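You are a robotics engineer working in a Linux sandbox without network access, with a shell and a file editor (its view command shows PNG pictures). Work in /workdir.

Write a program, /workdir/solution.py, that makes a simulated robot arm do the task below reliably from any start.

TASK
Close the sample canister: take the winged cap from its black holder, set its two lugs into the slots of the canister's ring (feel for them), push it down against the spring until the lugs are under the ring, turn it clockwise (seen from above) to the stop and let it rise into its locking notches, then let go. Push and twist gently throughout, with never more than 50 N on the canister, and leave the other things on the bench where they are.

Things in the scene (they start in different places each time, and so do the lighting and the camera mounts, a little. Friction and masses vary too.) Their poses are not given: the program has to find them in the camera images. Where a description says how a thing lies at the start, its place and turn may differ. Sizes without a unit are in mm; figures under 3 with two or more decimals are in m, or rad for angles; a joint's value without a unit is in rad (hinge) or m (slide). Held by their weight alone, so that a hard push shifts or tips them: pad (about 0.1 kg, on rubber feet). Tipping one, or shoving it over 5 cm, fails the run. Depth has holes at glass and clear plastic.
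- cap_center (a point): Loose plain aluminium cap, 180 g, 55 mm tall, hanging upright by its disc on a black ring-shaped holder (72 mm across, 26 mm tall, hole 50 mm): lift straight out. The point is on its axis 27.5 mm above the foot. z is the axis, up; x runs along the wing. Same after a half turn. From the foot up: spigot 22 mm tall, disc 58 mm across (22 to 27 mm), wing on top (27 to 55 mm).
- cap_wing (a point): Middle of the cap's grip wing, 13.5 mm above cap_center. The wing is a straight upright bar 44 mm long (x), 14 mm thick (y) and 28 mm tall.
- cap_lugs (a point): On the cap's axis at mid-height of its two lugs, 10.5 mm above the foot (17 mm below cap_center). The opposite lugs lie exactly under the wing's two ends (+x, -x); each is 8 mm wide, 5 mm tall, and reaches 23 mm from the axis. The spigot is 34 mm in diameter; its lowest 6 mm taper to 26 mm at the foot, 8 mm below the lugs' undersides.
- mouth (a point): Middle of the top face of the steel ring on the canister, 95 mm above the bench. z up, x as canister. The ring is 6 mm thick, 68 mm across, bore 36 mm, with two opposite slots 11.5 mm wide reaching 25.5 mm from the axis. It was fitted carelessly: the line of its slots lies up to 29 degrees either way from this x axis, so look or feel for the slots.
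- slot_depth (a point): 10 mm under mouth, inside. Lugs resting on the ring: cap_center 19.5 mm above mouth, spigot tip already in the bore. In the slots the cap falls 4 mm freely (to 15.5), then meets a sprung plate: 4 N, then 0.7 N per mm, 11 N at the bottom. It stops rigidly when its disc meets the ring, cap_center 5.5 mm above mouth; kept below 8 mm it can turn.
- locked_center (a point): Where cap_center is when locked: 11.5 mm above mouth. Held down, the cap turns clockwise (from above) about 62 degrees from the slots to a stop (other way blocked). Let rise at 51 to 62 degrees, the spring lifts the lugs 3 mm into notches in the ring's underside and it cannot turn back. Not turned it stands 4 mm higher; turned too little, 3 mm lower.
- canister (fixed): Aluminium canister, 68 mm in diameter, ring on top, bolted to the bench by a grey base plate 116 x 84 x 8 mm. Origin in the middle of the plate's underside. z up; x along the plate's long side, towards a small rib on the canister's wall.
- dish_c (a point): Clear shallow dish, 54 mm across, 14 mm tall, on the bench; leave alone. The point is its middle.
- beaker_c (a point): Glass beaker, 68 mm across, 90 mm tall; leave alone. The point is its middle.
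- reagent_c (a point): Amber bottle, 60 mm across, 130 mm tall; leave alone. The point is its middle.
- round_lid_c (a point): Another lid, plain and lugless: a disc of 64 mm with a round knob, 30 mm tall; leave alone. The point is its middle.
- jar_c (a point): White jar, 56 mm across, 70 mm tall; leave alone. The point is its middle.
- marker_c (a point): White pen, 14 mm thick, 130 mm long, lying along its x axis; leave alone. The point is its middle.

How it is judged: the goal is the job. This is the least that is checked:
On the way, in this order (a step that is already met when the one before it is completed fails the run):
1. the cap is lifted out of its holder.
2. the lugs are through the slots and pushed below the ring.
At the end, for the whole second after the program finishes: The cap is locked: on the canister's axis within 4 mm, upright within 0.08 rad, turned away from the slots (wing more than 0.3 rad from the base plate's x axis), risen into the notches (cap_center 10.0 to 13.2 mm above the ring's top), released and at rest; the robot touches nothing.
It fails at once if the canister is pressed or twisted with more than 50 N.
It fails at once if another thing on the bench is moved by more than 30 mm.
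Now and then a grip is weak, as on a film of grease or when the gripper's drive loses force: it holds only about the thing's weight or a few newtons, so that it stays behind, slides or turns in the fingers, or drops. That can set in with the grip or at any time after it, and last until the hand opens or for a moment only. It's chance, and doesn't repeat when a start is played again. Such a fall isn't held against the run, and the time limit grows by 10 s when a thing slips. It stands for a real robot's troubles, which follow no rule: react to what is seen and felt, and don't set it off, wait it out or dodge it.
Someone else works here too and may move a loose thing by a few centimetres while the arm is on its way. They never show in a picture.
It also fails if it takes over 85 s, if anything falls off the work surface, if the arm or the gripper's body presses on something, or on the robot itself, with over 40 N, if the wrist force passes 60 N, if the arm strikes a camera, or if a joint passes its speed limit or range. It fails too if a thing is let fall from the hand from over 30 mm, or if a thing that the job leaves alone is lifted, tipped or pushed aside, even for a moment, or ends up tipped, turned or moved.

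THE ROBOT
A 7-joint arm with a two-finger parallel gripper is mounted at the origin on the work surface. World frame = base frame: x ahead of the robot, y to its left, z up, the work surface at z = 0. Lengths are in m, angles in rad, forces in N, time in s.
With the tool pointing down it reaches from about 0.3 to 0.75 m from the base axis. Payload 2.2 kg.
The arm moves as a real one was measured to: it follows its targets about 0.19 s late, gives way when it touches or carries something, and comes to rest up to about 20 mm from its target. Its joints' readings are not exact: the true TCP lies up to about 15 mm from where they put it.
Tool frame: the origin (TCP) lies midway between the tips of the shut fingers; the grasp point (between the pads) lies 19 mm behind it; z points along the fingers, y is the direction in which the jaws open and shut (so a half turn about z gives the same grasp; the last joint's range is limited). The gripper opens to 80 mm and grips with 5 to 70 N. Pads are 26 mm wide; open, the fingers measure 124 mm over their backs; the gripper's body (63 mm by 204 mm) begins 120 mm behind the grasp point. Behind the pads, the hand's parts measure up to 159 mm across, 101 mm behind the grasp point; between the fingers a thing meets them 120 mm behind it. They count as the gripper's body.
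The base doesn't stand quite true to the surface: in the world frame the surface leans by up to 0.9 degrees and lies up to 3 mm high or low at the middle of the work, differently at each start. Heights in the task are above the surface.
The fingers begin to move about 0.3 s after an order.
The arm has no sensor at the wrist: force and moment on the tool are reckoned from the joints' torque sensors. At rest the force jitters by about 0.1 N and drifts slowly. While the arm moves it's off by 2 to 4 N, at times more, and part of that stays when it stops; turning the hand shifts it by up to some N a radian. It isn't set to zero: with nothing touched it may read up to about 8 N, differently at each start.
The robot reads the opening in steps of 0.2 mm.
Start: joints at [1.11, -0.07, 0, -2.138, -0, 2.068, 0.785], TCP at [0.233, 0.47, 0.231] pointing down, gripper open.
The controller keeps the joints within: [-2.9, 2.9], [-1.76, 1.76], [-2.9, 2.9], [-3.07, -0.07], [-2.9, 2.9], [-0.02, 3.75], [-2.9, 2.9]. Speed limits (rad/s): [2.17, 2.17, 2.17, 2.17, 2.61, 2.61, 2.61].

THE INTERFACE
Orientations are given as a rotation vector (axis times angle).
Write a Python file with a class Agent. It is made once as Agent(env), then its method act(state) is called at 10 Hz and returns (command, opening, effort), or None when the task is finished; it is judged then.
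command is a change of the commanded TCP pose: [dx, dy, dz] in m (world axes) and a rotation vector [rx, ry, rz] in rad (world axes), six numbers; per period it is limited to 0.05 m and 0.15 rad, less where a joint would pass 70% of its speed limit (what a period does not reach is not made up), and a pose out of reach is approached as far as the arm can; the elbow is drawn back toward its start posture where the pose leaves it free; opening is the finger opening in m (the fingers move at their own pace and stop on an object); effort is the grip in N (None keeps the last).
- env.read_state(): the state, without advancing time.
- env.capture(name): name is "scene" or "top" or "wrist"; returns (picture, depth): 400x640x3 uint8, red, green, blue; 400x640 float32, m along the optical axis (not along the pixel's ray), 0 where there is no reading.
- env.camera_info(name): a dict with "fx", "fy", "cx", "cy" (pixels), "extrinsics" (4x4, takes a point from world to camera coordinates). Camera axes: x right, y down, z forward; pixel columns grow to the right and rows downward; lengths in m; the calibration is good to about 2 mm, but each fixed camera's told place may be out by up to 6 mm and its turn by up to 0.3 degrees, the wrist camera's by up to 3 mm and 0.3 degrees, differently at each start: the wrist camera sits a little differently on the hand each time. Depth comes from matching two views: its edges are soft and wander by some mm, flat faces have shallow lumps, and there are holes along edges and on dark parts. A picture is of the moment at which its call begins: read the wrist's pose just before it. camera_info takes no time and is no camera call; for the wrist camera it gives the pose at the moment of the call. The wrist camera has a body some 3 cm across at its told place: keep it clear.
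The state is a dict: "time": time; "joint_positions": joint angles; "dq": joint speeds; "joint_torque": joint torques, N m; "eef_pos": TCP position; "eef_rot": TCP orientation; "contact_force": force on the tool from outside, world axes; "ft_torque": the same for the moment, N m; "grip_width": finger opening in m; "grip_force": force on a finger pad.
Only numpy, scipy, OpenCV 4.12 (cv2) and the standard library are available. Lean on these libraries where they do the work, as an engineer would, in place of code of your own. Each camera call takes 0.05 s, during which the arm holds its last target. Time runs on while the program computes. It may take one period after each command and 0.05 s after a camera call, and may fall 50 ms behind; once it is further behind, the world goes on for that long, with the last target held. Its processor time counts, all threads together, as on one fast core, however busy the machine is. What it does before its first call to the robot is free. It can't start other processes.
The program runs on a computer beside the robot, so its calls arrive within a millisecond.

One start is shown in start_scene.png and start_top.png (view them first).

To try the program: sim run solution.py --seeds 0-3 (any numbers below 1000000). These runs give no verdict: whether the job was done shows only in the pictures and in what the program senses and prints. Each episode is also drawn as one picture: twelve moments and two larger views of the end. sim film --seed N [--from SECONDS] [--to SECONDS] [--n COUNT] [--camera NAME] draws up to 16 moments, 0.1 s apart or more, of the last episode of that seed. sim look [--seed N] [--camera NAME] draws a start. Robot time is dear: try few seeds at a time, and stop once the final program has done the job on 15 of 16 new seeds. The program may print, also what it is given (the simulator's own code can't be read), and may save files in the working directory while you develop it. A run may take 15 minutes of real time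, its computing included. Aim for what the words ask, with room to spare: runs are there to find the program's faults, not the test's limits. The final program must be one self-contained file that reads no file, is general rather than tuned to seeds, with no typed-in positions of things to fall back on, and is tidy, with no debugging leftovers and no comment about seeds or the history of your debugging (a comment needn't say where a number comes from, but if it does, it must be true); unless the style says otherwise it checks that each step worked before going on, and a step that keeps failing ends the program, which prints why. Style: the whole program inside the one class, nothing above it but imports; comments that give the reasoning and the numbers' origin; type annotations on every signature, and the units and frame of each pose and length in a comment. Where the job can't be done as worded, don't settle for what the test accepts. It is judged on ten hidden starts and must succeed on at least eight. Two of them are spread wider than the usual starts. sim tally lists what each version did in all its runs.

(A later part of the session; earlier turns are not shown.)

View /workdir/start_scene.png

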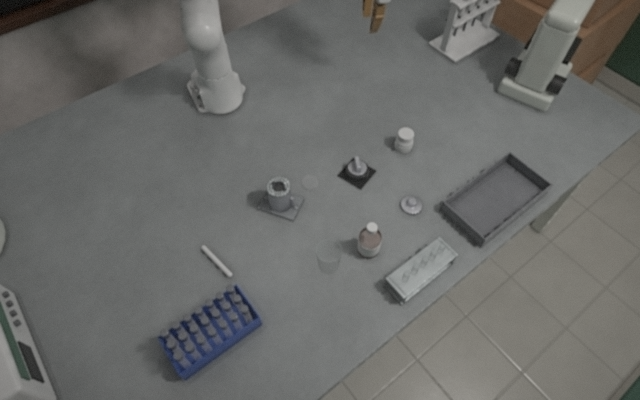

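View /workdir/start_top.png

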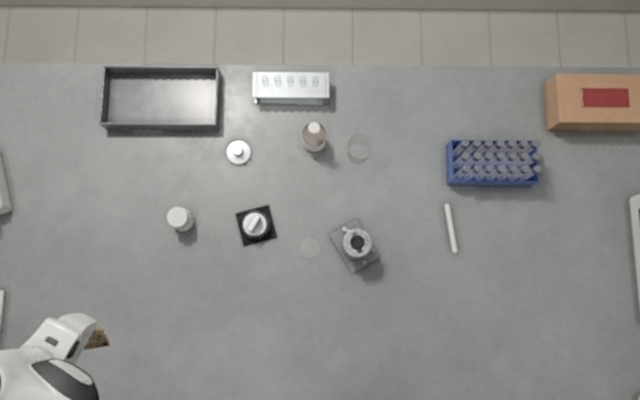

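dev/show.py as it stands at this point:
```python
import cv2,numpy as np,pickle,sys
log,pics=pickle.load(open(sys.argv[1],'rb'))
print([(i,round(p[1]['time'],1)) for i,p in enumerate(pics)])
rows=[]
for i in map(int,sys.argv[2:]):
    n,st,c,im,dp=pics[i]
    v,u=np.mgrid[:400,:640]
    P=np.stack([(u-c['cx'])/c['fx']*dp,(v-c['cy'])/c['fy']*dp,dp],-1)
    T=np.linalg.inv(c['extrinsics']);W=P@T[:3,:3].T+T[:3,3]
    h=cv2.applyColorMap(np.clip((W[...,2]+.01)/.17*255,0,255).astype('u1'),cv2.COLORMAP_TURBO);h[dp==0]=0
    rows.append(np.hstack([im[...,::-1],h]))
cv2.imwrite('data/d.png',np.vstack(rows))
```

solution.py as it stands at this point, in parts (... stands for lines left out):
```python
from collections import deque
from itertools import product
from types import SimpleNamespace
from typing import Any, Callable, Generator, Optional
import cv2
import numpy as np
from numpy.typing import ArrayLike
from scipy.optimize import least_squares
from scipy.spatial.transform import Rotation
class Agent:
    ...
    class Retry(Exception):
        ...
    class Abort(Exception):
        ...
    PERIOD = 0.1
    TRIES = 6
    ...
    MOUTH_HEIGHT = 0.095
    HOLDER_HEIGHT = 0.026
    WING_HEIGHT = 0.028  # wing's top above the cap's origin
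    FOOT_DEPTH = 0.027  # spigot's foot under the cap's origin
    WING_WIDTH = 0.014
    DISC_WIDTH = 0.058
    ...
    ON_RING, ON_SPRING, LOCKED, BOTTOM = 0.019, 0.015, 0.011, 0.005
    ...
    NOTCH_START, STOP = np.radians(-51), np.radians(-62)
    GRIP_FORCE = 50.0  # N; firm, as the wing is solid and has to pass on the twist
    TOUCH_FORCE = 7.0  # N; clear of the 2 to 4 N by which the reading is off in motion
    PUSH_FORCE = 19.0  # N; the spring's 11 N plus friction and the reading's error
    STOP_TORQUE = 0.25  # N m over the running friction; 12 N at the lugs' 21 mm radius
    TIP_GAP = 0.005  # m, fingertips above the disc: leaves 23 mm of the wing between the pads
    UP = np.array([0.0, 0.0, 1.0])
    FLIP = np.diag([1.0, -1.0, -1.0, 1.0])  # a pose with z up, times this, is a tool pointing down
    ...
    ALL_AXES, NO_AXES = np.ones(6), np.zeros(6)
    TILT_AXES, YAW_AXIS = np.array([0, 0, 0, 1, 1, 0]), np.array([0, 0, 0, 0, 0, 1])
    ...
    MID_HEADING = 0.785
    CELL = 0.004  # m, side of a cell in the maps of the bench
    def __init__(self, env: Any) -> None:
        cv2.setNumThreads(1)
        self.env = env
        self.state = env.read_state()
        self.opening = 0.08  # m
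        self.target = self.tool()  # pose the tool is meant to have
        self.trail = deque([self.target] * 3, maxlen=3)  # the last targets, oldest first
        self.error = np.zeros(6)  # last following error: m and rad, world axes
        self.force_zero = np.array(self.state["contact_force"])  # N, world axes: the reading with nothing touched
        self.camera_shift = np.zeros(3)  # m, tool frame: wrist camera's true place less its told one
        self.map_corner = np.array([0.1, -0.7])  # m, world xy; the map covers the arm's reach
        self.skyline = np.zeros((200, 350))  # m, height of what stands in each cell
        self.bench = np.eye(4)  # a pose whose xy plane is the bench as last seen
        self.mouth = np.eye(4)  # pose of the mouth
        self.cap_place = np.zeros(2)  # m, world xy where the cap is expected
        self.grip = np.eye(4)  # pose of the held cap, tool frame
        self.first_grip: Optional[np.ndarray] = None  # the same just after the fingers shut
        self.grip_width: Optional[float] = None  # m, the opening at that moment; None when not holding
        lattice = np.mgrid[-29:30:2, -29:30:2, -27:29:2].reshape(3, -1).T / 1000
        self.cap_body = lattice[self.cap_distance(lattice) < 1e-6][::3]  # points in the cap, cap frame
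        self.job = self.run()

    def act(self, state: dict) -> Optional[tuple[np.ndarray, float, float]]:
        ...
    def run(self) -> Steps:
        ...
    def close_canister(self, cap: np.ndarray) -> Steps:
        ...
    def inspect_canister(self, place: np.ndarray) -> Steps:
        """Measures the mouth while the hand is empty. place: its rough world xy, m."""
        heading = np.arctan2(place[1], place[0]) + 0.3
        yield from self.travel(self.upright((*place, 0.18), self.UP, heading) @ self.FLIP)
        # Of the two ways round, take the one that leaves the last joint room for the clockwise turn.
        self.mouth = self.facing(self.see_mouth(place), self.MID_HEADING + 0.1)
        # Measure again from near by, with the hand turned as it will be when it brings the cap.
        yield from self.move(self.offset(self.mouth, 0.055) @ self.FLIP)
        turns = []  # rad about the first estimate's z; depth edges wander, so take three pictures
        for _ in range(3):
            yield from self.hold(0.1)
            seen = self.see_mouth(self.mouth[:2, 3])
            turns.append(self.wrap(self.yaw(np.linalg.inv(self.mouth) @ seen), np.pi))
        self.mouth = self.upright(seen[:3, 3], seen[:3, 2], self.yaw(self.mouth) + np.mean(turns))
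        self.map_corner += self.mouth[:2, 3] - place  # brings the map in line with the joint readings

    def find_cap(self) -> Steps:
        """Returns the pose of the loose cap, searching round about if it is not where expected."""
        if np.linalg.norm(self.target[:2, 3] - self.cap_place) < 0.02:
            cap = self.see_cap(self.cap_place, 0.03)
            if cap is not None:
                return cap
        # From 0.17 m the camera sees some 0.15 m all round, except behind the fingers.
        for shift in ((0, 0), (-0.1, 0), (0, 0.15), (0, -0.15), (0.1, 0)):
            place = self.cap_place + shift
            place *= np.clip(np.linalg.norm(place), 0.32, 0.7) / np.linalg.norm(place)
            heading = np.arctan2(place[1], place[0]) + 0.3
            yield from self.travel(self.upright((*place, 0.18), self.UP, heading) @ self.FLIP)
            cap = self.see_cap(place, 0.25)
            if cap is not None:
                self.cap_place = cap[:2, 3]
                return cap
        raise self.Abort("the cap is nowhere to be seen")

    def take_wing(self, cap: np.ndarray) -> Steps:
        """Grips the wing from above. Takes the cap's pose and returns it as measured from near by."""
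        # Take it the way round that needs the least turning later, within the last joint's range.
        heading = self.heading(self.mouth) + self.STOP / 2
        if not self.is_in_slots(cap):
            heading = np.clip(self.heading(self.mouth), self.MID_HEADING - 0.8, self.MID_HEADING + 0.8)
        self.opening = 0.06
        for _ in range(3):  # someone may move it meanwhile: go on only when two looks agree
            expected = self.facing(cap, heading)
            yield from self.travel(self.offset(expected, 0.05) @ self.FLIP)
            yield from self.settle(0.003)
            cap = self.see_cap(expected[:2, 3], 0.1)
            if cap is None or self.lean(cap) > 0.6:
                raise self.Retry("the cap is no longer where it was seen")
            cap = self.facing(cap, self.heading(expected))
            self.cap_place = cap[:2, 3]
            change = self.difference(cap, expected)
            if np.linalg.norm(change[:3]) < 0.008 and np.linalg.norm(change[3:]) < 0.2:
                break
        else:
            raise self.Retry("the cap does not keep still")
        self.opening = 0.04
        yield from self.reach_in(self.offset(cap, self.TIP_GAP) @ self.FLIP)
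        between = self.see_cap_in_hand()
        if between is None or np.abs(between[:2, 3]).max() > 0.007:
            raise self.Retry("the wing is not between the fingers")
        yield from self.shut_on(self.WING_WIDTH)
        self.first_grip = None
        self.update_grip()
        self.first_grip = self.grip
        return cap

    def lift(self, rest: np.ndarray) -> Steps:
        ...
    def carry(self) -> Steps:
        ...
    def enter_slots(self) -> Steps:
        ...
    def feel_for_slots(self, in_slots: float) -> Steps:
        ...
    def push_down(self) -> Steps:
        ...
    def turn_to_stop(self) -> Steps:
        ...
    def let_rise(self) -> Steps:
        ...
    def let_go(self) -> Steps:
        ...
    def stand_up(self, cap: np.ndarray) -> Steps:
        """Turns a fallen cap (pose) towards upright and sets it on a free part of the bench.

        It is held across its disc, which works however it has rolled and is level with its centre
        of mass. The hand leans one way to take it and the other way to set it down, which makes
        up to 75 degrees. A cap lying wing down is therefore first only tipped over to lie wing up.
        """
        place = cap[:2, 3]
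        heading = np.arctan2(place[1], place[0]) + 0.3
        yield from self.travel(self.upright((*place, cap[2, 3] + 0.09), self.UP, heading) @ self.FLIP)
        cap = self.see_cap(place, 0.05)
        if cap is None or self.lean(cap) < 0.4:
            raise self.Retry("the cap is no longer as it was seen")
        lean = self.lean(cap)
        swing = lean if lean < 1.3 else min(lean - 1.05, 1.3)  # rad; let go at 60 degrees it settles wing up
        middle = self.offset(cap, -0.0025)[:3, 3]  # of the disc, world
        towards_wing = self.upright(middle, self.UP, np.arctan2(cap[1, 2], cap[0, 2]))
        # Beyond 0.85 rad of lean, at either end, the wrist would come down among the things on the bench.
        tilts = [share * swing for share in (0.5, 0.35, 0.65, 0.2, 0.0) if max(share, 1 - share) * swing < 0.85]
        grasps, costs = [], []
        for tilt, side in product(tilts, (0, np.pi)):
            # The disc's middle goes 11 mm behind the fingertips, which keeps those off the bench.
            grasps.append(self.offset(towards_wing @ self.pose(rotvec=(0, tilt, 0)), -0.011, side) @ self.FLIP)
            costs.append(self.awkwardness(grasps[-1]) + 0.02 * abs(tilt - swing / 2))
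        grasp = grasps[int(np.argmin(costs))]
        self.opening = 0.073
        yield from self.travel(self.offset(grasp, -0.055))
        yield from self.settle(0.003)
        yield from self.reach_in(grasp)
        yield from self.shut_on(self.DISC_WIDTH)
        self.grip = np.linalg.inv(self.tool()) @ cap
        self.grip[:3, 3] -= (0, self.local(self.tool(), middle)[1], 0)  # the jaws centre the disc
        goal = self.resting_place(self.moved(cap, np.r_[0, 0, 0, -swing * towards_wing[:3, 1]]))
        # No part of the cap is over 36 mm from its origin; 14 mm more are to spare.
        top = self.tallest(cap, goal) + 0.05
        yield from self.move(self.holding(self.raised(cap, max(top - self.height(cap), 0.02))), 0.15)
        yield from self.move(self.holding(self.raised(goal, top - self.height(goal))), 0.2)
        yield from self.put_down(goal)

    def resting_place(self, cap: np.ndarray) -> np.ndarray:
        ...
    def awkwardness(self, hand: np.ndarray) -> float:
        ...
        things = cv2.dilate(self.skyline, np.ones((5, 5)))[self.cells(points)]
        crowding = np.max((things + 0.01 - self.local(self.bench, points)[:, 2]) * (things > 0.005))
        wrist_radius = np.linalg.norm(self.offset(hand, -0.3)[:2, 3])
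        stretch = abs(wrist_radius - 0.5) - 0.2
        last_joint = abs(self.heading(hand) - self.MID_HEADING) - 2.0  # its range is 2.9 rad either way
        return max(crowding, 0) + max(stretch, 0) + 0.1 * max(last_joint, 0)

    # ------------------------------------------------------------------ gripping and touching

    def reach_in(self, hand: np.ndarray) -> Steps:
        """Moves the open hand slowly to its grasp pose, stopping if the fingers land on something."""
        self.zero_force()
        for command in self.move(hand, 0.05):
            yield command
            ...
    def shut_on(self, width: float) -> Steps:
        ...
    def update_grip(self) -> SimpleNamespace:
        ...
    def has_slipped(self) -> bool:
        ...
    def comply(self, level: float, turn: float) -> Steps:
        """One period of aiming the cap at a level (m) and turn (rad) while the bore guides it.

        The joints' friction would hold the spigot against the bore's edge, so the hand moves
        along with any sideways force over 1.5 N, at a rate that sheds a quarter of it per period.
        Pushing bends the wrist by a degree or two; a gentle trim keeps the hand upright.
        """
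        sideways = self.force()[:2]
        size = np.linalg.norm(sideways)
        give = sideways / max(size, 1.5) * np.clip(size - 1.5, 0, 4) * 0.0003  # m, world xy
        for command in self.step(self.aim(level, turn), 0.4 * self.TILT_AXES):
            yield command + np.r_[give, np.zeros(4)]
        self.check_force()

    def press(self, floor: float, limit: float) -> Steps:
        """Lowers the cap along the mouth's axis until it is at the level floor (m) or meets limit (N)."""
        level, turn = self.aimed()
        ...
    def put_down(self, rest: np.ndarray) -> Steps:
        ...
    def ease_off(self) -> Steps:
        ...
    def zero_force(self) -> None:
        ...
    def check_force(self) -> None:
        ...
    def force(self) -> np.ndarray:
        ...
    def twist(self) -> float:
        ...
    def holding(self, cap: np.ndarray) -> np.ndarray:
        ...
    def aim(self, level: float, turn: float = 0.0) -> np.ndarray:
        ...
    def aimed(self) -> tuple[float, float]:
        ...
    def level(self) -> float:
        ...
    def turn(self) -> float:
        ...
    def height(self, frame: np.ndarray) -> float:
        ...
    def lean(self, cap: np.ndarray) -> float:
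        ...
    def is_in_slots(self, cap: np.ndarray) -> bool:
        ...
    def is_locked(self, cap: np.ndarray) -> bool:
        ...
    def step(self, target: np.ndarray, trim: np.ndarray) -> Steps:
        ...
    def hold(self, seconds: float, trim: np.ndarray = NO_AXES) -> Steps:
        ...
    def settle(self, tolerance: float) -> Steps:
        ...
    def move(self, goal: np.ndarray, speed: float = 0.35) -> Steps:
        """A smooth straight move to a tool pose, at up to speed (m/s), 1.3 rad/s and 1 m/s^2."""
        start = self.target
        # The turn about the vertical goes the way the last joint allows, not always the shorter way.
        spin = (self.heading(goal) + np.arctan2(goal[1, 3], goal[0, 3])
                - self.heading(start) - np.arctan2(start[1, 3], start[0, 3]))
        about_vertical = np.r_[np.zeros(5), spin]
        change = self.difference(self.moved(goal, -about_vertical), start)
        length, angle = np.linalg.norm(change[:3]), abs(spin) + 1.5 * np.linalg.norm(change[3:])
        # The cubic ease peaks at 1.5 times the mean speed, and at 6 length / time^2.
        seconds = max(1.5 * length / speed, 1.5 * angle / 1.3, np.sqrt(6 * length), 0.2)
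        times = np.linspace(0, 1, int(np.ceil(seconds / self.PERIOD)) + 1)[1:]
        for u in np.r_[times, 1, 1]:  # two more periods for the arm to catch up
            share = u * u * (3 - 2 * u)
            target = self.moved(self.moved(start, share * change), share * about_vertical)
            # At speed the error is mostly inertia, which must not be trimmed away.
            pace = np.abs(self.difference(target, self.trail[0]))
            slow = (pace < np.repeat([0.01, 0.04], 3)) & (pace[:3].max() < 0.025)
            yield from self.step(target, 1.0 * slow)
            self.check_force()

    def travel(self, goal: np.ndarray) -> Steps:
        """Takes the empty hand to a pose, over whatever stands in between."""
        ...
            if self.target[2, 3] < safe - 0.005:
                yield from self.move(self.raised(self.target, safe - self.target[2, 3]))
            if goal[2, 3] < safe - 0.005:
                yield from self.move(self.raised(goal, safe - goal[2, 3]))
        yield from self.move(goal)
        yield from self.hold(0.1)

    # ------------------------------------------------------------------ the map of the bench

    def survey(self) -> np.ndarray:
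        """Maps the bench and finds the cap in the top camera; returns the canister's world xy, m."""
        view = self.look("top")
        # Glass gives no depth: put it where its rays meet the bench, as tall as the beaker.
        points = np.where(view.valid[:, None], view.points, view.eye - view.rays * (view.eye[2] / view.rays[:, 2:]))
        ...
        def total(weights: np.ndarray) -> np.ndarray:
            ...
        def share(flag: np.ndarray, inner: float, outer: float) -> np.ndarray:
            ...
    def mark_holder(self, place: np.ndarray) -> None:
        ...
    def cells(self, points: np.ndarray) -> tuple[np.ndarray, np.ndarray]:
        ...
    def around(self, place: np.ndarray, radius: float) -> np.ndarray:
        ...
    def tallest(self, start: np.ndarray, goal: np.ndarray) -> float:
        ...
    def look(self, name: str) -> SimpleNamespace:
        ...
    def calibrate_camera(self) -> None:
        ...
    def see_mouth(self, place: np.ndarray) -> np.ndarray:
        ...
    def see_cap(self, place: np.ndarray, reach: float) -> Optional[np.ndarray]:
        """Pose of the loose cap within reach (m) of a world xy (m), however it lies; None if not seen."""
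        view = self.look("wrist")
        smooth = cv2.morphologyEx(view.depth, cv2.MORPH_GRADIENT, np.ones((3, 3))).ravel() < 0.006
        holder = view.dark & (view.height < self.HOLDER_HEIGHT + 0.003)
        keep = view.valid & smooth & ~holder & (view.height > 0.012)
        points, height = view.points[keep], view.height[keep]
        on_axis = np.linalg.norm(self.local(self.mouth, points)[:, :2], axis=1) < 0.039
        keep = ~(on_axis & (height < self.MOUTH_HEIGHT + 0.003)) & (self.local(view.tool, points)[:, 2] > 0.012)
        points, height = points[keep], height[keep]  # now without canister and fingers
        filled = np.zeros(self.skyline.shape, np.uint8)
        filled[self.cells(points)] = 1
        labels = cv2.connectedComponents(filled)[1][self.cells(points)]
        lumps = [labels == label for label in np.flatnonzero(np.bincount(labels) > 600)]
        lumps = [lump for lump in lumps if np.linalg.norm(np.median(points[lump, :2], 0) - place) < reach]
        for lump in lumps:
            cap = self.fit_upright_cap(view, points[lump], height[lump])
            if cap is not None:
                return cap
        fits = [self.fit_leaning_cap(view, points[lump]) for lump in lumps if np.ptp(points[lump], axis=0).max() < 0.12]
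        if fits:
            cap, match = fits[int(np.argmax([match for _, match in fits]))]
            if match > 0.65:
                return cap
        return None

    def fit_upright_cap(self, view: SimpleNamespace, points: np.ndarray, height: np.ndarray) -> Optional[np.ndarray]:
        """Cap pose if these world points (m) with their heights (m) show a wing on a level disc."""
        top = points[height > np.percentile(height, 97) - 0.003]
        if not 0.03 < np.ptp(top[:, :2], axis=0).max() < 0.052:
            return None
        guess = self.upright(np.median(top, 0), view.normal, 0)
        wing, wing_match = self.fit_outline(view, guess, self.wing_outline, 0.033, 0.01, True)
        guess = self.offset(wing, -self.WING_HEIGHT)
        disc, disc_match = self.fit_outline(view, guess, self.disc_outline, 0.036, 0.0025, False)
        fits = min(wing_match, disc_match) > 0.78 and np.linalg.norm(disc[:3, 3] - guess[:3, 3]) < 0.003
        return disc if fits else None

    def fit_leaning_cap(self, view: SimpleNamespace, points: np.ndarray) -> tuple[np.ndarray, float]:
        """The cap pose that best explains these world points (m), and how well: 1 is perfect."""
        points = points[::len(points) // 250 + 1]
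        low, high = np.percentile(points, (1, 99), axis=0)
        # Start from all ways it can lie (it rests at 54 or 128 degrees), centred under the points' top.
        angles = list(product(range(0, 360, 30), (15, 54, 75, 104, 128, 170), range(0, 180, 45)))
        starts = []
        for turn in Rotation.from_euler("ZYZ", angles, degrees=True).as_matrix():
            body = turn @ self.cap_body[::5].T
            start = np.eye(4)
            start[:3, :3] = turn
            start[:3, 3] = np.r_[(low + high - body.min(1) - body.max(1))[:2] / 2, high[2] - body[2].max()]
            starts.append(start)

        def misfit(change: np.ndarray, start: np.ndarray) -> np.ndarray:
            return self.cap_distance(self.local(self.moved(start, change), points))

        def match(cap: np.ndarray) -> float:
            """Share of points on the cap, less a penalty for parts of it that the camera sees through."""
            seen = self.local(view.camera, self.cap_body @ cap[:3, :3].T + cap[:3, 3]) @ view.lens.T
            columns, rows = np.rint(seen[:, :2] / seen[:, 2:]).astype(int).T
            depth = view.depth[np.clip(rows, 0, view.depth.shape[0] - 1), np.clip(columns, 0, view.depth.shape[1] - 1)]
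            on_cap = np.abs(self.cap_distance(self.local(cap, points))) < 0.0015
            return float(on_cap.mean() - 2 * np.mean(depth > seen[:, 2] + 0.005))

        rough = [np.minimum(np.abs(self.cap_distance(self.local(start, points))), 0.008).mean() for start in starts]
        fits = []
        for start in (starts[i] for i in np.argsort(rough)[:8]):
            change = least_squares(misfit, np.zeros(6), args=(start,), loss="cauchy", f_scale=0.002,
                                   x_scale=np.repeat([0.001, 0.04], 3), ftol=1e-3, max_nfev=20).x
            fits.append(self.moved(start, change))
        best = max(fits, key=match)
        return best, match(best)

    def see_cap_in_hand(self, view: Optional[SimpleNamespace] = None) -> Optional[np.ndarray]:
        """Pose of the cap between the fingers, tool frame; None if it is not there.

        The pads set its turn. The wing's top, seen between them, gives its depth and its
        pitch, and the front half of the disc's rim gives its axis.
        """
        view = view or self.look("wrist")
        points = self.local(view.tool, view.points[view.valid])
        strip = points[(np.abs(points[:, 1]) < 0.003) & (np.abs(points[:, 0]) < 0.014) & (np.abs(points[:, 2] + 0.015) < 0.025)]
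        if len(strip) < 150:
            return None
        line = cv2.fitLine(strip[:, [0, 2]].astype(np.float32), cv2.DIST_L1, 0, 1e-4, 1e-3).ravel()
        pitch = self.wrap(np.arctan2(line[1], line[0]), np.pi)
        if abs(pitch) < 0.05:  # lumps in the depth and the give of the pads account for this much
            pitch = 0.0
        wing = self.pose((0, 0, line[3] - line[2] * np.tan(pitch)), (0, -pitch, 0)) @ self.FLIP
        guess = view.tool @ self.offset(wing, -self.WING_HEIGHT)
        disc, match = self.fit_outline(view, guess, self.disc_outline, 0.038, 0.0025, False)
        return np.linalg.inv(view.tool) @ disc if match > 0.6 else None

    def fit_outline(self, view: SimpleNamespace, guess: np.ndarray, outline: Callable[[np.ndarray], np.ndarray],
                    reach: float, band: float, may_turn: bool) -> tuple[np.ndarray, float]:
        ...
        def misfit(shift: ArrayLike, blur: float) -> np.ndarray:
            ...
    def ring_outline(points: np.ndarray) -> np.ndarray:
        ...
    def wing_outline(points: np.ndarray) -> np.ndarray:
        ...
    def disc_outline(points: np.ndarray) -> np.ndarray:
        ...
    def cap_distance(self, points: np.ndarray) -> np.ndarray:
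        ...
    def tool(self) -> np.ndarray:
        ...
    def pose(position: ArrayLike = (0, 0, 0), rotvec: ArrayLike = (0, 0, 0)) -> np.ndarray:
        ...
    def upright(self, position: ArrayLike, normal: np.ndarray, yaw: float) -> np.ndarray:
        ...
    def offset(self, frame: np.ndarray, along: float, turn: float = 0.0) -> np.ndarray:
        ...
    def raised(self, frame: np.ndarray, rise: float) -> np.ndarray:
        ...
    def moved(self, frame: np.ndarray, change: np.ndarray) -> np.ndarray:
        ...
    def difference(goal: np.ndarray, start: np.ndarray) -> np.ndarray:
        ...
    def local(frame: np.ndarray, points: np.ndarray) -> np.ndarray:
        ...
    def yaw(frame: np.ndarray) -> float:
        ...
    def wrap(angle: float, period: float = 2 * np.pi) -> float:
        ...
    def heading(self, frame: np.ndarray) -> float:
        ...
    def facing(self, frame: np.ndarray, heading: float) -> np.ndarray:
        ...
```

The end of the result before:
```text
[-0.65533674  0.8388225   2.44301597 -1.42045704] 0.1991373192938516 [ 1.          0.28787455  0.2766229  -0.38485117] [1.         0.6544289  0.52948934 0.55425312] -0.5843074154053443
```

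```bash
cd /workdir; python3 - <<'E'
s=open('/workdir/solution.py').read()
def rep(a,b,n=1):
    global s
    assert s.count(a)==n,(a,s.count(a))
    s=s.replace(a,b)
def between(a,b,new):
    global s
    i=s.index(a); j=s.index(b,i); s=s[:i]+new+s[j:]
between("        lean = self.lean(cap)\n","    # ------------------------------------------------------------------ gripping",'''        grasp, goal = self.plan_standing_up(cap)
        self.opening = 0.073
        yield from self.travel(self.offset(grasp, -0.055))
        yield from self.settle(0.004)
        seen = self.see_cap(cap[:2, 3], 0.04)
        if seen is None or seen[:3, 2] @ cap[:3, 2] < np.cos(0.2):
            raise self.Retry("the cap no longer lies as it was seen")
        self.grip = np.linalg.inv(grasp) @ cap
        cap = self.moved(cap, np.r_[seen[:3, 3] - cap[:3, 3], np.zeros(3)])
        yield from self.reach_in(self.holding(cap))
        yield from self.shut_on(self.DISC_WIDTH, self.DISC_GRIP)
        # No part of the cap is over 37 mm from its origin; 13 mm more are to spare.
        top = self.tallest(cap, goal) + 0.05
        yield from self.move(self.holding(self.raised(cap, max(top - self.height(cap), 0.03))), 0.15)
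        yield from self.move(self.holding(self.raised(goal, top - self.height(goal))), 0.2)
        yield from self.put_down(goal)

    def plan_standing_up(self, cap: np.ndarray) -> tuple[np.ndarray, np.ndarray]:
        """The least awkward pair of a tool pose for gripping a fallen cap and a cap pose for setting it down."""
        room = cv2.distanceTransform((self.skyline < 0.005).astype(np.uint8), cv2.DIST_L2, 5) * self.CELL
        places = self.map_corner + (np.argwhere(room[::8, ::8] > 0.05) * 8 + 0.5) * self.CELL  # m, world xy
        places = places[np.abs(np.linalg.norm(places, axis=1) - 0.5) < 0.12]  # the middle of the reach
        if not len(places):
            raise self.Abort("there is no free place to set the cap down")
        places = places[np.argsort(np.linalg.norm(places - cap[:2, 3], axis=1))[:6]]
        things = cv2.dilate(self.skyline, np.ones((5, 5)))  # m, heights, widened by 8 mm
        lean = self.lean(cap)
        wanted = lean if lean < 1.3 else min(lean - 1.05, 1.3)  # rad; let go at 60 degrees it settles wing up
        towards_wing = self.upright(self.offset(cap, -0.0025)[:3, 3], self.UP, np.arctan2(cap[1, 2], cap[0, 2]))
        plans, costs = [], []
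        for tilt, side in product(np.linspace(0, min(wanted, 0.8), 5), (0, np.pi)):
            # The disc's middle goes 11 mm behind the fingertips, which keeps those off the bench.
            grasp = self.offset(towards_wing @ self.pose(rotvec=(0, tilt, 0)), -0.011, side) @ self.FLIP
            # Beyond 0.9 rad the wrist would come down among the things; the cap rights itself from 0.4.
            swing = min(wanted, tilt + 0.9)
            swung = self.moved(cap, np.r_[np.zeros(3), -swing * towards_wing[:3, 1]])
            rise = -(self.cap_body @ swung[2, :3]).min() - self.height(cap)  # m, to just touch the bench
            cost = self.awkwardness(grasp, things) + 0.01 * abs(tilt - swing / 2) + 0.03 * (wanted - swing)
            for place, turn in product(places - cap[:2, 3], np.radians((0, 45, -45, 90, -90, 135, -135))):
                goal = self.moved(swung, np.r_[place, rise, 0, 0, turn])
                plans.append((grasp, goal))
                costs.append(cost + self.awkwardness(goal @ np.linalg.inv(cap) @ grasp, things)
                             + 0.05 * np.linalg.norm(place) + 0.004 * abs(turn))
        return plans[int(np.argmin(costs))]

    def awkwardness(self, hand: np.ndarray, things: np.ndarray) -> float:
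        """By about how much (m) the open hand in this pose is too near the arm's limits or a map's things."""
        points = self.hand_body @ hand[:3, :3].T + hand[:3, 3]
        below = things[self.cells(points)]
        crowding = np.max((below + 0.01 - self.local(self.bench, points)[:, 2]) * (below > 0.005))
        wrist = hand[:3, 3] - 0.3 * hand[:3, 2]
        radius = np.linalg.norm(wrist[:2])
        # The wrist's bend (rad; a linear fit to this arm's joint readings) must stay clear of zero,
        # where the arm is singular. It straightens as the fingers point away from the base.
        bend = -0.66 + 0.84 * radius + 2.44 * wrist[2] - 1.42 * hand[:2, 2] @ wrist[:2] / radius
        # The last joint has 2.9 rad either way, and leaning sideways takes up to 1.2 of that.
        last_joint = abs(self.heading(hand) - self.MID_HEADING) - 1.7
        return max(crowding, 0) + max(radius - 0.72, 0) + 0.5 * max(0.25 - bend, 0) + 0.2 * max(last_joint, 0)

''')
rep('''        self.job = self.run()
''','''        # Half sizes in x and y of the open fingers, knuckles, body, camera and wrist, by distance
        # behind the TCP, and from them points on the hand in the tool frame; m.
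        sections = ((0.013, 0.043, 0.01), (0.013, 0.05, 0.04), (0.013, 0.06, 0.08), (0.03, 0.08, 0.12),
                    (0.032, 0.102, 0.139), (0.08, 0.035, 0.17), (0.08, 0.08, 0.3))
        self.hand_body = np.array([(i * x, j * y, -back) for x, y, back in sections
                                   for i in (-1, 0, 1) for j in (-1, -0.5, 0, 0.5, 1)])
        self.job = self.run()
''')
rep('''            self.check_force()

    def travel''','''            self.check_force()
            if np.linalg.norm(self.trail[0][:3, 3] - self.state["eef_pos"]) > 0.06:
                raise self.Abort("the arm does not follow its target")

    def travel''')
rep('''            heading = np.arctan2(place[1], place[0]) + 0.3
            yield from self.travel(self.upright((*place, 0.18), self.UP, heading) @ self.FLIP)
''','''            yield from self.hover(place)
''')
rep('''        heading = np.arctan2(place[1], place[0]) + 0.3
        yield from self.travel(self.upright((*place, 0.18), self.UP, heading) @ self.FLIP)
''','''        yield from self.hover(place)
''')
rep("# From 0.17 m the camera sees","# From up there the camera sees")
rep('''    # ------------------------------------------------------------------ the map of''','''    def hover(self, place: np.ndarray) -> Steps:
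        """Takes the empty hand to look down on a world xy (m), from above a cap lying on the canister."""
        heading = np.clip(self.heading(self.target), self.MID_HEADING - 1.2, self.MID_HEADING + 1.2)
        yaw = np.arctan2(place[1], place[0]) + heading
        yield from self.travel(self.upright((*place, 0.19), self.UP, yaw) @ self.FLIP)

    # ------------------------------------------------------------------ the map of''')
rep('''        for lump in lumps:
            cap = self.fit_upright''','''        # The cap is under 60 mm tall however it lies: what is lower than that is what it lies on.
        lumps = [lump & (height > np.percentile(height[lump], 99) - 0.06) for lump in lumps]
        for lump in lumps:
            cap = self.fit_upright''')
rep('''        on_axis = np.linalg.norm(self.local(self.mouth, points)[:, :2], axis=1) < 0.039
        keep = ~(on_axis & (height < self.MOUTH_HEIGHT + 0.003)) & (self.local(view.tool, points)[:, 2] > 0.012)
''','''        # The canister, with more margin where it is too high to be mistaken for a cap on the bench.
        canister = np.linalg.norm(self.local(self.mouth, points)[:, :2], axis=1) < np.where(height > 0.06, 0.055, 0.039)
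        keep = ~(canister & (height < self.MOUTH_HEIGHT + 0.003)) & (self.local(view.tool, points)[:, 2] > 0.012)
''')
rep("np.linalg.norm(np.median(points[lump, :2], 0) - place) < reach]","np.linalg.norm(points[lump, :2] - place, axis=1).min() < reach]")
rep("self.see_cap(self.cap_place, 0.03)","self.see_cap(self.cap_place, 0.02)")
rep("self.see_cap(cap[:2, 3], 0.04)","self.see_cap(cap[:2, 3], 0.02)")
rep("self.see_cap(expected[:2, 3], 0.1)","self.see_cap(expected[:2, 3], 0.08)")
open('/workdir/solution.py','w').write(s)
E
cat > dev/off3.py <<'E'
import sys,pickle,time
exec(open('solution.py').read())
np.set_printoptions(precision=3,suppress=True,linewidth=200)
for f,ids in (('data/r_20143493.pkl',range(13,21)),('data/r_20145596.pkl',(16,17,18)),('data/r_19941951.pkl',(12,13,14,15))):
  log,pics=pickle.load(open(f,'rb'))
  class E:
    i=0
    def read_state(s): return pics[s.i][1]
    def camera_info(s,n): return pics[s.i][2]
    def capture(s,n): return pics[s.i][3:]
  e=E();a=Agent(e);a.calibrate_camera();e.i=1;c=a.survey();a.mouth=log[-1]['mouth'];a.map_corner+=a.mouth[:2,3]-c
  for e.i in ids:
    t=time.time();cap=a.see_cap(pics[e.i][1]['eef_pos'][:2],.25)
    if cap is None: print(e.i,None); continue
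    print(e.i,cap[:3,3],round(np.degrees(a.lean(cap))),round(time.time()-t,2),end=' ')
    if a.lean(cap)>.5:
        t=time.time();g,goal=a.plan_standing_up(cap);h=goal@np.linalg.inv(cap)@g;th=cv2.dilate(a.skyline,np.ones((5,5)))
        print(g[:3,2],'->',h[:3,2],goal[:3,3],round(np.degrees(a.lean(goal))),round(a.awkwardness(g,th),3),round(a.awkwardness(h,th),3),round(time.time()-t,2),end='')
    print()
E
OMP_NUM_THREADS=1 python3 dev/off3.py
```

```text
13 [0.432 0.14  0.117] 46 0.15 [-0.151 -0.359 -0.921] -> [ 0.152  0.36  -0.921] [0.533 0.06  0.026] 2 0.0 0.0 0.05
14 [0.433 0.141 0.12 ] 45 0.21 [-0.151 -0.353 -0.923] -> [ 0.151  0.353 -0.923] [0.533 0.06  0.028] 2 0.0 0.0 0.05
15 [0.434 0.143 0.116] 46 0.13 [-0.151 -0.359 -0.921] -> [ 0.152  0.36  -0.921] [0.533 0.06  0.027] 2 0.0 0.0 0.05
16 None
17 None
18 None
19 [0.429 0.139 0.115] 46 0.15 [-0.155 -0.357 -0.921] -> [ 0.156  0.358 -0.921] [0.533 0.06  0.023] 2 0.0 0.0 0.05
20 None
16 [0.46  0.003 0.026] 128 0.15 [ 0.  0. -1.] -> [-0.608 -0.494 -0.622] [0.421 0.029 0.031] 77 0.078 0.0 0.04
17 [0.459 0.003 0.026] 128 0.28 [ 0.  0. -1.] -> [-0.595 -0.51  -0.622] [0.421 0.029 0.031] 78 0.078 0.0 0.04
18 [0.459 0.017 0.029] 127 0.27 [ 0.  0. -1.] -> [-0.608 -0.494 -0.622] [0.421 0.029 0.033] 76 0.077 0.0 0.04
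12 None
13 [ 0.495 -0.1    0.031] 55 0.33 [ 0.203  0.332 -0.921] -> [-0.279 -0.455 -0.846] [ 0.482 -0.094  0.033] 1 0.0 0.0 0.06
14 [ 0.493 -0.098  0.03 ] 55 0.23 [ 0.203  0.332 -0.921] -> [-0.275 -0.451 -0.849] [ 0.482 -0.094  0.031] 1 0.0 0.0 0.06
15 [ 0.503 -0.116  0.034] 0 0.08
```

```bash
cd /workdir; cat > dev/off4.py <<'E'
import sys,pickle,time
exec(open('solution.py').read().replace("        for lump in lumps:\n            cap = self.fit_up","        print([(int(l.sum()),points[l].mean(0),np.ptp(points[l],axis=0)) for l in lumps], len(points), view.normal)\n        for lump in lumps:\n            cap = self.fit_up").replace("        if fits:\n","        print([f[1] for f in fits])\n        if fits:\n"))
np.set_printoptions(precision=3,suppress=True,linewidth=200)
for f,ids in (('data/r_20143493.pkl',(16,17)),('data/r_19941951.pkl',(12,))):
  log,pics=pickle.load(open(f,'rb'))
  class E:
    i=0
    def read_state(s): return pics[s.i][1]
    def camera_info(s,n): return pics[s.i][2]
    def capture(s,n): return pics[s.i][3:]
  e=E();a=Agent(e);a.calibrate_camera();e.i=1;c=a.survey();a.mouth=log[-1]['mouth'];a.map_corner+=a.mouth[:2,3]-c
  for e.i in ids: print(a.see_cap(pics[e.i][1]['eef_pos'][:2],.25) is None)
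E
python3 dev/off4.py; python3 dev/show.py data/r_20145596.pkl 16 17 18
```

View /workdir/data/d.png

```text
[(5724, array([0.434, 0.143, 0.127]), array([0.054, 0.054, 0.056]))] 5926 [-0.032  0.018  0.999]
[0.6276580854248092]
True
[(7770, array([0.429, 0.147, 0.13 ]), array([0.054, 0.055, 0.057]))] 7782 [-0.032  0.014  0.999]
[0.630777038581626]
True
[(1354, array([ 0.524, -0.377,  0.023]), array([0.122, 0.018, 0.005])), (1266, array([ 0.51 , -0.1  ,  0.044]), array([0.029, 0.042, 0.037])), (623, array([ 0.654, -0.345,  0.055]), array([0.016, 0.022, 0.039]))] 3539 [-0.017  0.012  1.   ]
[0.5886899694632564, 0.40632948374235234]
True
[(0, 0.0), (1, 0.1), (2, 3.3), (3, 4.4), (4, 4.6), (5, 4.7), (6, 7.2), (7, 9.9), (8, 11.6), (9, 12.6), (10, 15.5), (11, 17.2), (12, 18.9), (13, 19.7), (14, 20.9), (15, 21.8), (16, 26.9), (17, 28.0), (18, 30.9)]
```

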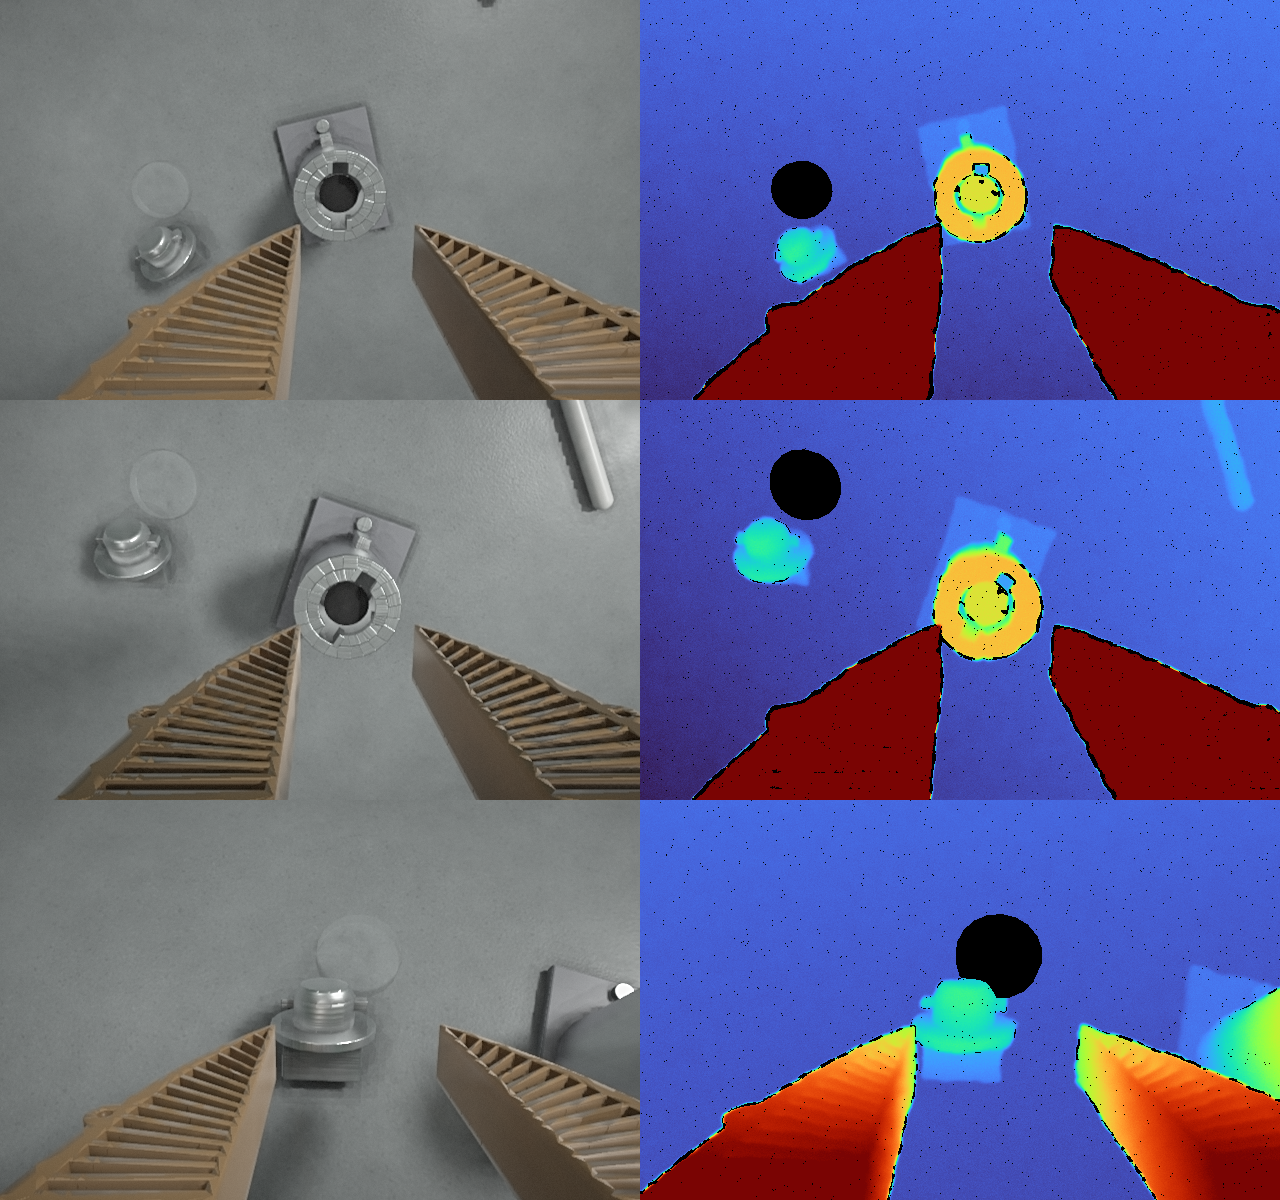

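```bash
cd /workdir; python3 - <<'E'
s=open('/workdir/solution.py').read()
def rep(a,b,n=1):
    global s
    assert s.count(a)==n,(a,s.count(a))
    s=s.replace(a,b)
def between(a,b,new):
    global s
    i=s.index(a); j=s.index(b,i); s=s[:i]+new+s[j:]
rep("(15, 54, 75, 104, 128, 170), range(0, 180, 45)","(10, 35, 54, 75, 104, 128, 170), range(0, 180, 30)")
between("        fits = []\n        for start in","    def see_cap_in_hand",'''        best, best_match = starts[0], -np.inf
        for start in (starts[i] for i in np.argsort(rough)[:20]):
            change = least_squares(misfit, np.zeros(6), args=(start,), loss="cauchy", f_scale=0.002,
                                   x_scale=np.repeat([0.001, 0.04], 3), ftol=1e-3, max_nfev=20).x
            cap = self.moved(start, change)
            if match(cap) > best_match:
                best, best_match = cap, match(cap)
            if best_match > 0.92:
                break
        return best, best_match

''')
between("        fits = [self.fit_leaning_cap","    def fit_upright_cap",'''        for lump in lumps:
            if np.ptp(points[lump], axis=0).max() < 0.11:
                cap, match = self.fit_leaning_cap(view, points[lump])
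                if match > 0.8:  # the cap scores over 0.9, wrong poses and other things under 0.7
                    return cap
        return None

''')
rep('''        # The cap is under 60''','''        lumps.sort(key=distance)
        # The cap is under 60''')
between("        lumps = [labels == label","        lumps.sort",'''
        def distance(lump: np.ndarray) -> float:
            return float(np.linalg.norm(points[lump, :2] - place, axis=1).min())

        lumps = [labels == label for label in np.flatnonzero(np.bincount(labels) > 600)]
        lumps = sorted((lump for lump in lumps if distance(lump) < reach), key=distance)
''')
rep("        lumps.sort(key=distance)\n","")
open('/workdir/solution.py','w').write(s)
E
OMP_NUM_THREADS=1 python3 dev/off3.py; python3 dev/mk.py dev/f_top.py; sim run dev/run.py --seeds 11-13
```

```text
13 [0.432 0.14  0.117] 46 0.11 [-0.152 -0.359 -0.921] -> [ 0.152  0.359 -0.921] [0.533 0.06  0.026] 2 0.0 0.0 0.05
14 None
15 [0.434 0.143 0.116] 46 0.1 [-0.151 -0.359 -0.921] -> [ 0.152  0.36  -0.921] [0.533 0.06  0.027] 2 0.0 0.0 0.04
16 [0.432 0.14  0.118] 46 0.09 [-0.151 -0.357 -0.922] -> [ 0.151  0.357 -0.922] [0.533 0.06  0.026] 2 0.0 0.0 0.06
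17 [0.432 0.142 0.12 ] 46 0.08 [-0.153 -0.357 -0.922] -> [ 0.153  0.357 -0.922] [0.533 0.06  0.028] 2 0.0 0.0 0.05
18 [0.433 0.141 0.12 ] 45 0.12 [-0.156 -0.35  -0.924] -> [ 0.156  0.35  -0.924] [0.533 0.06  0.027] 2 0.0 0.0 0.05
19 [0.429 0.139 0.115] 46 0.09 [-0.155 -0.357 -0.921] -> [ 0.156  0.358 -0.921] [0.533 0.06  0.023] 2 0.0 0.0 0.05
20 None
16 [0.46  0.003 0.026] 128 0.12 [ 0.  0. -1.] -> [-0.608 -0.494 -0.622] [0.421 0.029 0.031] 77 0.078 0.0 0.04
17 [0.459 0.003 0.026] 128 0.13 [ 0.  0. -1.] -> [-0.595 -0.51  -0.622] [0.421 0.029 0.031] 78 0.078 0.0 0.04
18 [0.459 0.017 0.029] 127 0.14 [ 0.  0. -1.] -> [-0.608 -0.494 -0.622] [0.421 0.029 0.033] 76 0.077 0.0 0.04
12 None
13 [ 0.495 -0.1    0.031] 55 0.12 [ 0.203  0.332 -0.921] -> [-0.278 -0.453 -0.847] [ 0.482 -0.094  0.033] 1 0.0 0.0 0.04
14 [ 0.493 -0.098  0.03 ] 55 0.13 [ 0.203  0.332 -0.921] -> [-0.276 -0.452 -0.848] [ 0.482 -0.094  0.031] 1 0.0 0.0 0.04
15 [ 0.503 -0.116  0.034] 0 0.07 
seed 11: ran (63.11 s, 0.21 s of it while the program computed)
  peaks (forces smoothed over 0.04 s; joint_speed as a share of its limit): {'wrist_N': 16.1, 'joint_speed': 0.48}
  printed:
    0.0 shift [ 3.  -0.8  0. ]
    5.0 inspect_canister [420.8 145.4  93.9] 134.01 [87, 92, 92, 92]
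    7.1  see_cap #6 [ 587.3 -218.6   34.6] h 31.46 lean 0.00 turn 23.92 [92, 95]
    8.8  see_cap #7 [ 587.4 -215.7   34.9] h 31.53 lean 0.00 turn 24.19 [95, 96]
    11.3 take_wing lv -66.82 turn 24.28 grip [ 0.4 -0.3  5.5] -0.0 F [-0.1 -0.5  0.4] Tz -0.19..0.03 [97, 95]
    13.4 lift lv 45.46 turn 24.48 grip [ 0.4 -0.3  5.6] 0.0 F [ 0.2 -0.2 -3.4] Tz -0.19..-0.07 [94, 93]
    16.1 carry lv 50.80 turn 0.65 grip [ 0.4 -0.3  5.6] 0.0 F [ 0.7 -1.5 -0.3] Tz -0.19..-0.00 []
    16.2 s: the cap left the fingers; looking again.
    18.1  see_cap #13 [425.  143.1 117.3] h 117.85 lean 43.56 turn -18.26 [85, 90, 'L97']
    21.8  see_cap #14 [428.1 143.2 118.4] h 118.44 lean 42.97 turn -9.03 [55, 90, 'L89']
    31.9 stand_up lv -71.08 turn -25.11 grip [  0.9  -0.  -13.3] 21.7 F [-0.7 -0.4  5. ] Tz -0.61..0.23 []
    34.7  see_cap #15 [536.3  91.6  27.4] h 27.10 lean 0.00 turn -25.99 [88, 87]
    36.0  see_cap #16 [534.5  95.7  27.6] h 27.18 lean 0.00 turn -26.93 [93, 90]
    39.3 take_wing lv -70.01 turn -26.70 grip [ 2.  -0.2  5.3] 0.0 F [-0.7 -0.   0.7] Tz -0.07..0.06 [95, 93]
    40.5 s: the cap left the fingers; looking again.
    42.3  see_cap #19 [540.   95.6  27.9] h 27.20 lean 0.00 turn -27.08 [95, 87]
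    43.6  see_cap #20 [539.2  96.9  27.8] h 27.16 lean 0.00 turn -27.79 [93, 90]
    46.1 take_wing lv -70.11 turn -27.24 grip [ 1.1 -0.6  5.1] -0.0 F [-0.7 -0.6  0.3] Tz -0.05..0.08 [95, 92]
    48.3 lift lv 45.85 turn -27.93 grip [ 1.1 -0.6  5.1] -0.0 F [-0.7  1.5  0.3] Tz -0.03..0.06 [93, 93]
    49.7 carry lv 49.34 turn -1.23 grip [ 1.1 -0.6  5.1] -0.0 F [0.4 2.  0. ] Tz -0.16..0.01 []
    51.7 enter_slots lv 14.82 turn -0.11 grip [ 1.1 -0.6  5. ] -0.0 F [-1.3 -1.1  3.6] Tz -0.11..0.00 [94, 92, 94]
    53.1 push_down lv 4.97 turn -0.13 grip [ 1.1 -0.6  4.9] 0.0 F [-3.4 -2.5 15. ] Tz -0.10..0.01 [94, 97]
    58.7 turn_to_stop lv 5.00 turn -59.18 grip [ 1.1 -0.6  4.9] 0.0 F [-0.   0.3 12.2] Tz -0.10..0.42 []
    59.8 let_rise lv 11.14 turn -59.19 grip [ 1.1 -0.6  4.9] 0.0 F [2.1 1.5 1.8] Tz -0.09..0.04 []
    61.7  see_cap #29 [421.1 145.  105.5] h 106.56 lean 0.00 turn -59.65 [94, 91]
    The cap is locked.
    /workdir/data/r_20352610.pkl
seed 12: ran (73.13 s, 0.38 s of it while the program computed)
  peaks (forces smoothed over 0.04 s; joint_speed as a share of its limit): {'wrist_N': 13.88, 'joint_speed': 0.7}
  printed:
    0.0 shift [-0.   0.6  0. ]
    4.3 inspect_canister [ 424.8 -158.9  102.3] -36.16 [90, 90, 90, 90]
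    6.8  see_cap #6 [549.1 294.7  38.1] h 31.58 lean 0.00 turn -20.45 [92, 93]
    8.8  see_cap #7 [546.9 297.4  38.3] h 31.57 lean 0.00 turn -20.74 [91, 95]
    11.2 take_wing lv -55.80 turn -20.67 grip [-2.   0.1  5.7] -0.0 F [-0.8 -0.7  1.3] Tz -0.36..0.75 [98, 96]
    13.3 lift lv 55.86 turn -21.15 grip [-2.   0.1  5.7] 0.0 F [-1.9  0.8 -1. ] Tz 0.31..0.79 [92, 92]
    16.5 s: the cap left the fingers; looking again.
    18.4  see_cap #12 []
    19.2  see_cap #13 []
    20.4  see_cap #14 [419.1 -60.6  26.9] h 22.29 lean 127.05 turn 56.42 [46, 0, 'L94']
    25.4  see_cap #15 [421.4 -53.2  28.9] h 22.31 lean 127.01 turn 66.84 [47, 72, 'L98']
    34.2 stand_up lv -70.18 turn -151.65 grip [ 2.2  0.  -9.8] 50.8 F [-2.9 -0.8  5.2] Tz -0.80..0.55 []
    38.1  see_cap #16 [396.9  25.5  31.2] h 25.77 lean 55.35 turn 19.03 [47, 0, 'L95']
    39.5  see_cap #17 [399.7  30.6  30.8] h 25.97 lean 54.52 turn 19.73 [42, 0, 'L97']
    47.8 stand_up lv -69.16 turn -156.71 grip [  1.4  -0.  -13.1] 31.4 F [-3.8 -2.   8.8] Tz -0.72..0.02 []
    50.9  see_cap #18 [390.7  27.9  32.3] h 27.14 lean 0.00 turn 23.21 [89, 80]
    53.2  see_cap #19 [389.8  33.6  32.1] h 27.17 lean 0.00 turn 23.52 [92, 91]
    55.7 take_wing lv -64.65 turn 23.53 grip [-1.2 -0.1  5. ] -0.0 F [ 0.1 -0.4 -0.9] Tz -0.42..0.28 [95, 95]
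    57.9 lift lv 48.99 turn 23.13 grip [-1.2 -0.1  5. ] 0.0 F [ 0.8 -1.2 -1.6] Tz 0.00..0.53 [93, 93]
    59.8 carry lv 55.37 turn -0.33 grip [-1.2 -0.1  5. ] 0.0 F [ 1.2 -0.2 -1.1] Tz -0.06..0.69 []
    62.2 enter_slots lv 14.46 turn 0.21 grip [-1.2 -0.1  5.1] 0.0 F [-1.5  1.3  4.1] Tz 0.16..0.52 [92, 90, 93]
    63.6 push_down lv 4.97 turn 0.22 grip [-1.2 -0.1  5.2] 0.0 F [-4.2  1.7 15. ] Tz 0.25..0.44 [95, 96]
    68.6 turn_to_stop lv 5.03 turn -55.90 grip [-1.2 -0.1  5.2] 0.0 F [ 0.2  1.6 12.9] Tz 0.28..1.07 []
    69.8 let_rise lv 11.10 turn -55.94 grip [-1.2 -0.1  5.2] 0.0 F [ 3.8 -0.4  0.2] Tz 0.56..0.80 []
    71.6  see_cap #28 [ 425.1 -159.5  113.8] h 106.50 lean 0.00 turn -56.16 [94, 94]
    The cap is locked.
    /workdir/data/r_20336324.pkl
seed 13: ran (52.77 s, 0.12 s of it while the program computed)
  peaks (forces smoothed over 0.04 s; joint_speed as a share of its limit): {'wrist_N': 14.52, 'joint_speed': 0.49}
  printed:
    0.0 shift [ 0.6 -1.1  0. ]
    4.2 inspect_canister [475.5 -88.7 103.5] -19.60 [85, 88, 88, 87]
    6.1  see_cap #6 [632.2 228.   42.6] h 31.27 lean 0.00 turn -31.28 [89, 93]
    8.1  see_cap #7 [629.7 230.   41.9] h 31.27 lean 0.00 turn -32.20 [93, 96]
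    10.6 take_wing lv -57.80 turn -32.31 grip [-0.6  0.4  5.8] 0.0 F [-0.6 -0.3  1.4] Tz -1.13..-0.73 [97, 94]
    12.7 lift lv 55.19 turn -32.19 grip [-0.6  0.4  5.8] -0.0 F [ 0.5  0.2 -1.8] Tz -0.92..-0.70 [89, 92]
    15.2 s: the cap left the fingers; looking again.
    17.0  see_cap #12 [473.1 -90.3 126.6] h 117.08 lean 41.61 turn -31.61 [66, 0, 'L97']
    19.4  see_cap #13 [472.  -90.1 124.7] h 116.91 lean 41.23 turn -31.33 [63, 0, 'L97']
    27.6 stand_up lv -68.91 turn -33.55 grip [ -0.9   0.  -13.3] -19.9 F [-0.7  1.7  7. ] Tz -1.12..0.24 []
    30.8  see_cap #14 [ 417.4 -200.8   35.9] h 26.94 lean 0.00 turn -34.65 [88, 82]
    33.2  see_cap #15 [ 417.4 -197.2   35.5] h 26.95 lean 0.00 turn -34.30 [96, 86]
    35.7 take_wing lv -69.62 turn -34.24 grip [-2.7  0.2  5.2] 0.0 F [-0.3  0.1  0.9] Tz -1.03..-0.29 [94, 93]
    37.9 lift lv 46.11 turn -34.56 grip [-2.7  0.2  5.2] 0.0 F [-1.  -1.5 -2.8] Tz -1.03..-0.53 [92, 90]
    39.1 carry lv 50.02 turn -1.28 grip [-2.7  0.2  5.2] 0.0 F [-0.4 -2.6 -1.4] Tz -1.06..-0.61 []
    41.2 enter_slots lv 14.44 turn -0.15 grip [-2.7  0.2  5.3] 0.0 F [-1.4  1.1  3.2] Tz -1.08..-0.64 [92, 86, 93]
    42.6 push_down lv 4.55 turn -0.14 grip [-2.7  0.2  5.3] 0.0 F [-3.3  0.8 12.4] Tz -1.22..-0.92 [93, 96]
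    48.2 turn_to_stop lv 4.55 turn -59.76 grip [-2.7  0.2  5.3] 0.0 F [ 2.2 -2.8 13.6] Tz -1.06..-0.35 []
    49.5 let_rise lv 10.68 turn -59.79 grip [-2.7  0.2  5.3] 0.0 F [ 2.1 -1.3  2.9] Tz -0.83..-0.67 []
    51.4  see_cap #24 [474.8 -89.4 115. ] h 105.68 lean 0.00 turn -59.27 [95, 91]
    The cap is locked.
    /workdir/data/r_20324840.pkl
seed 11 drawn, picture: /workdir/pics/film_20_11.png
seed 12 drawn, picture: /workdir/pics/film_20_12.png
seed 13 drawn, picture: /workdir/pics/film_20_13.png
3 run
```

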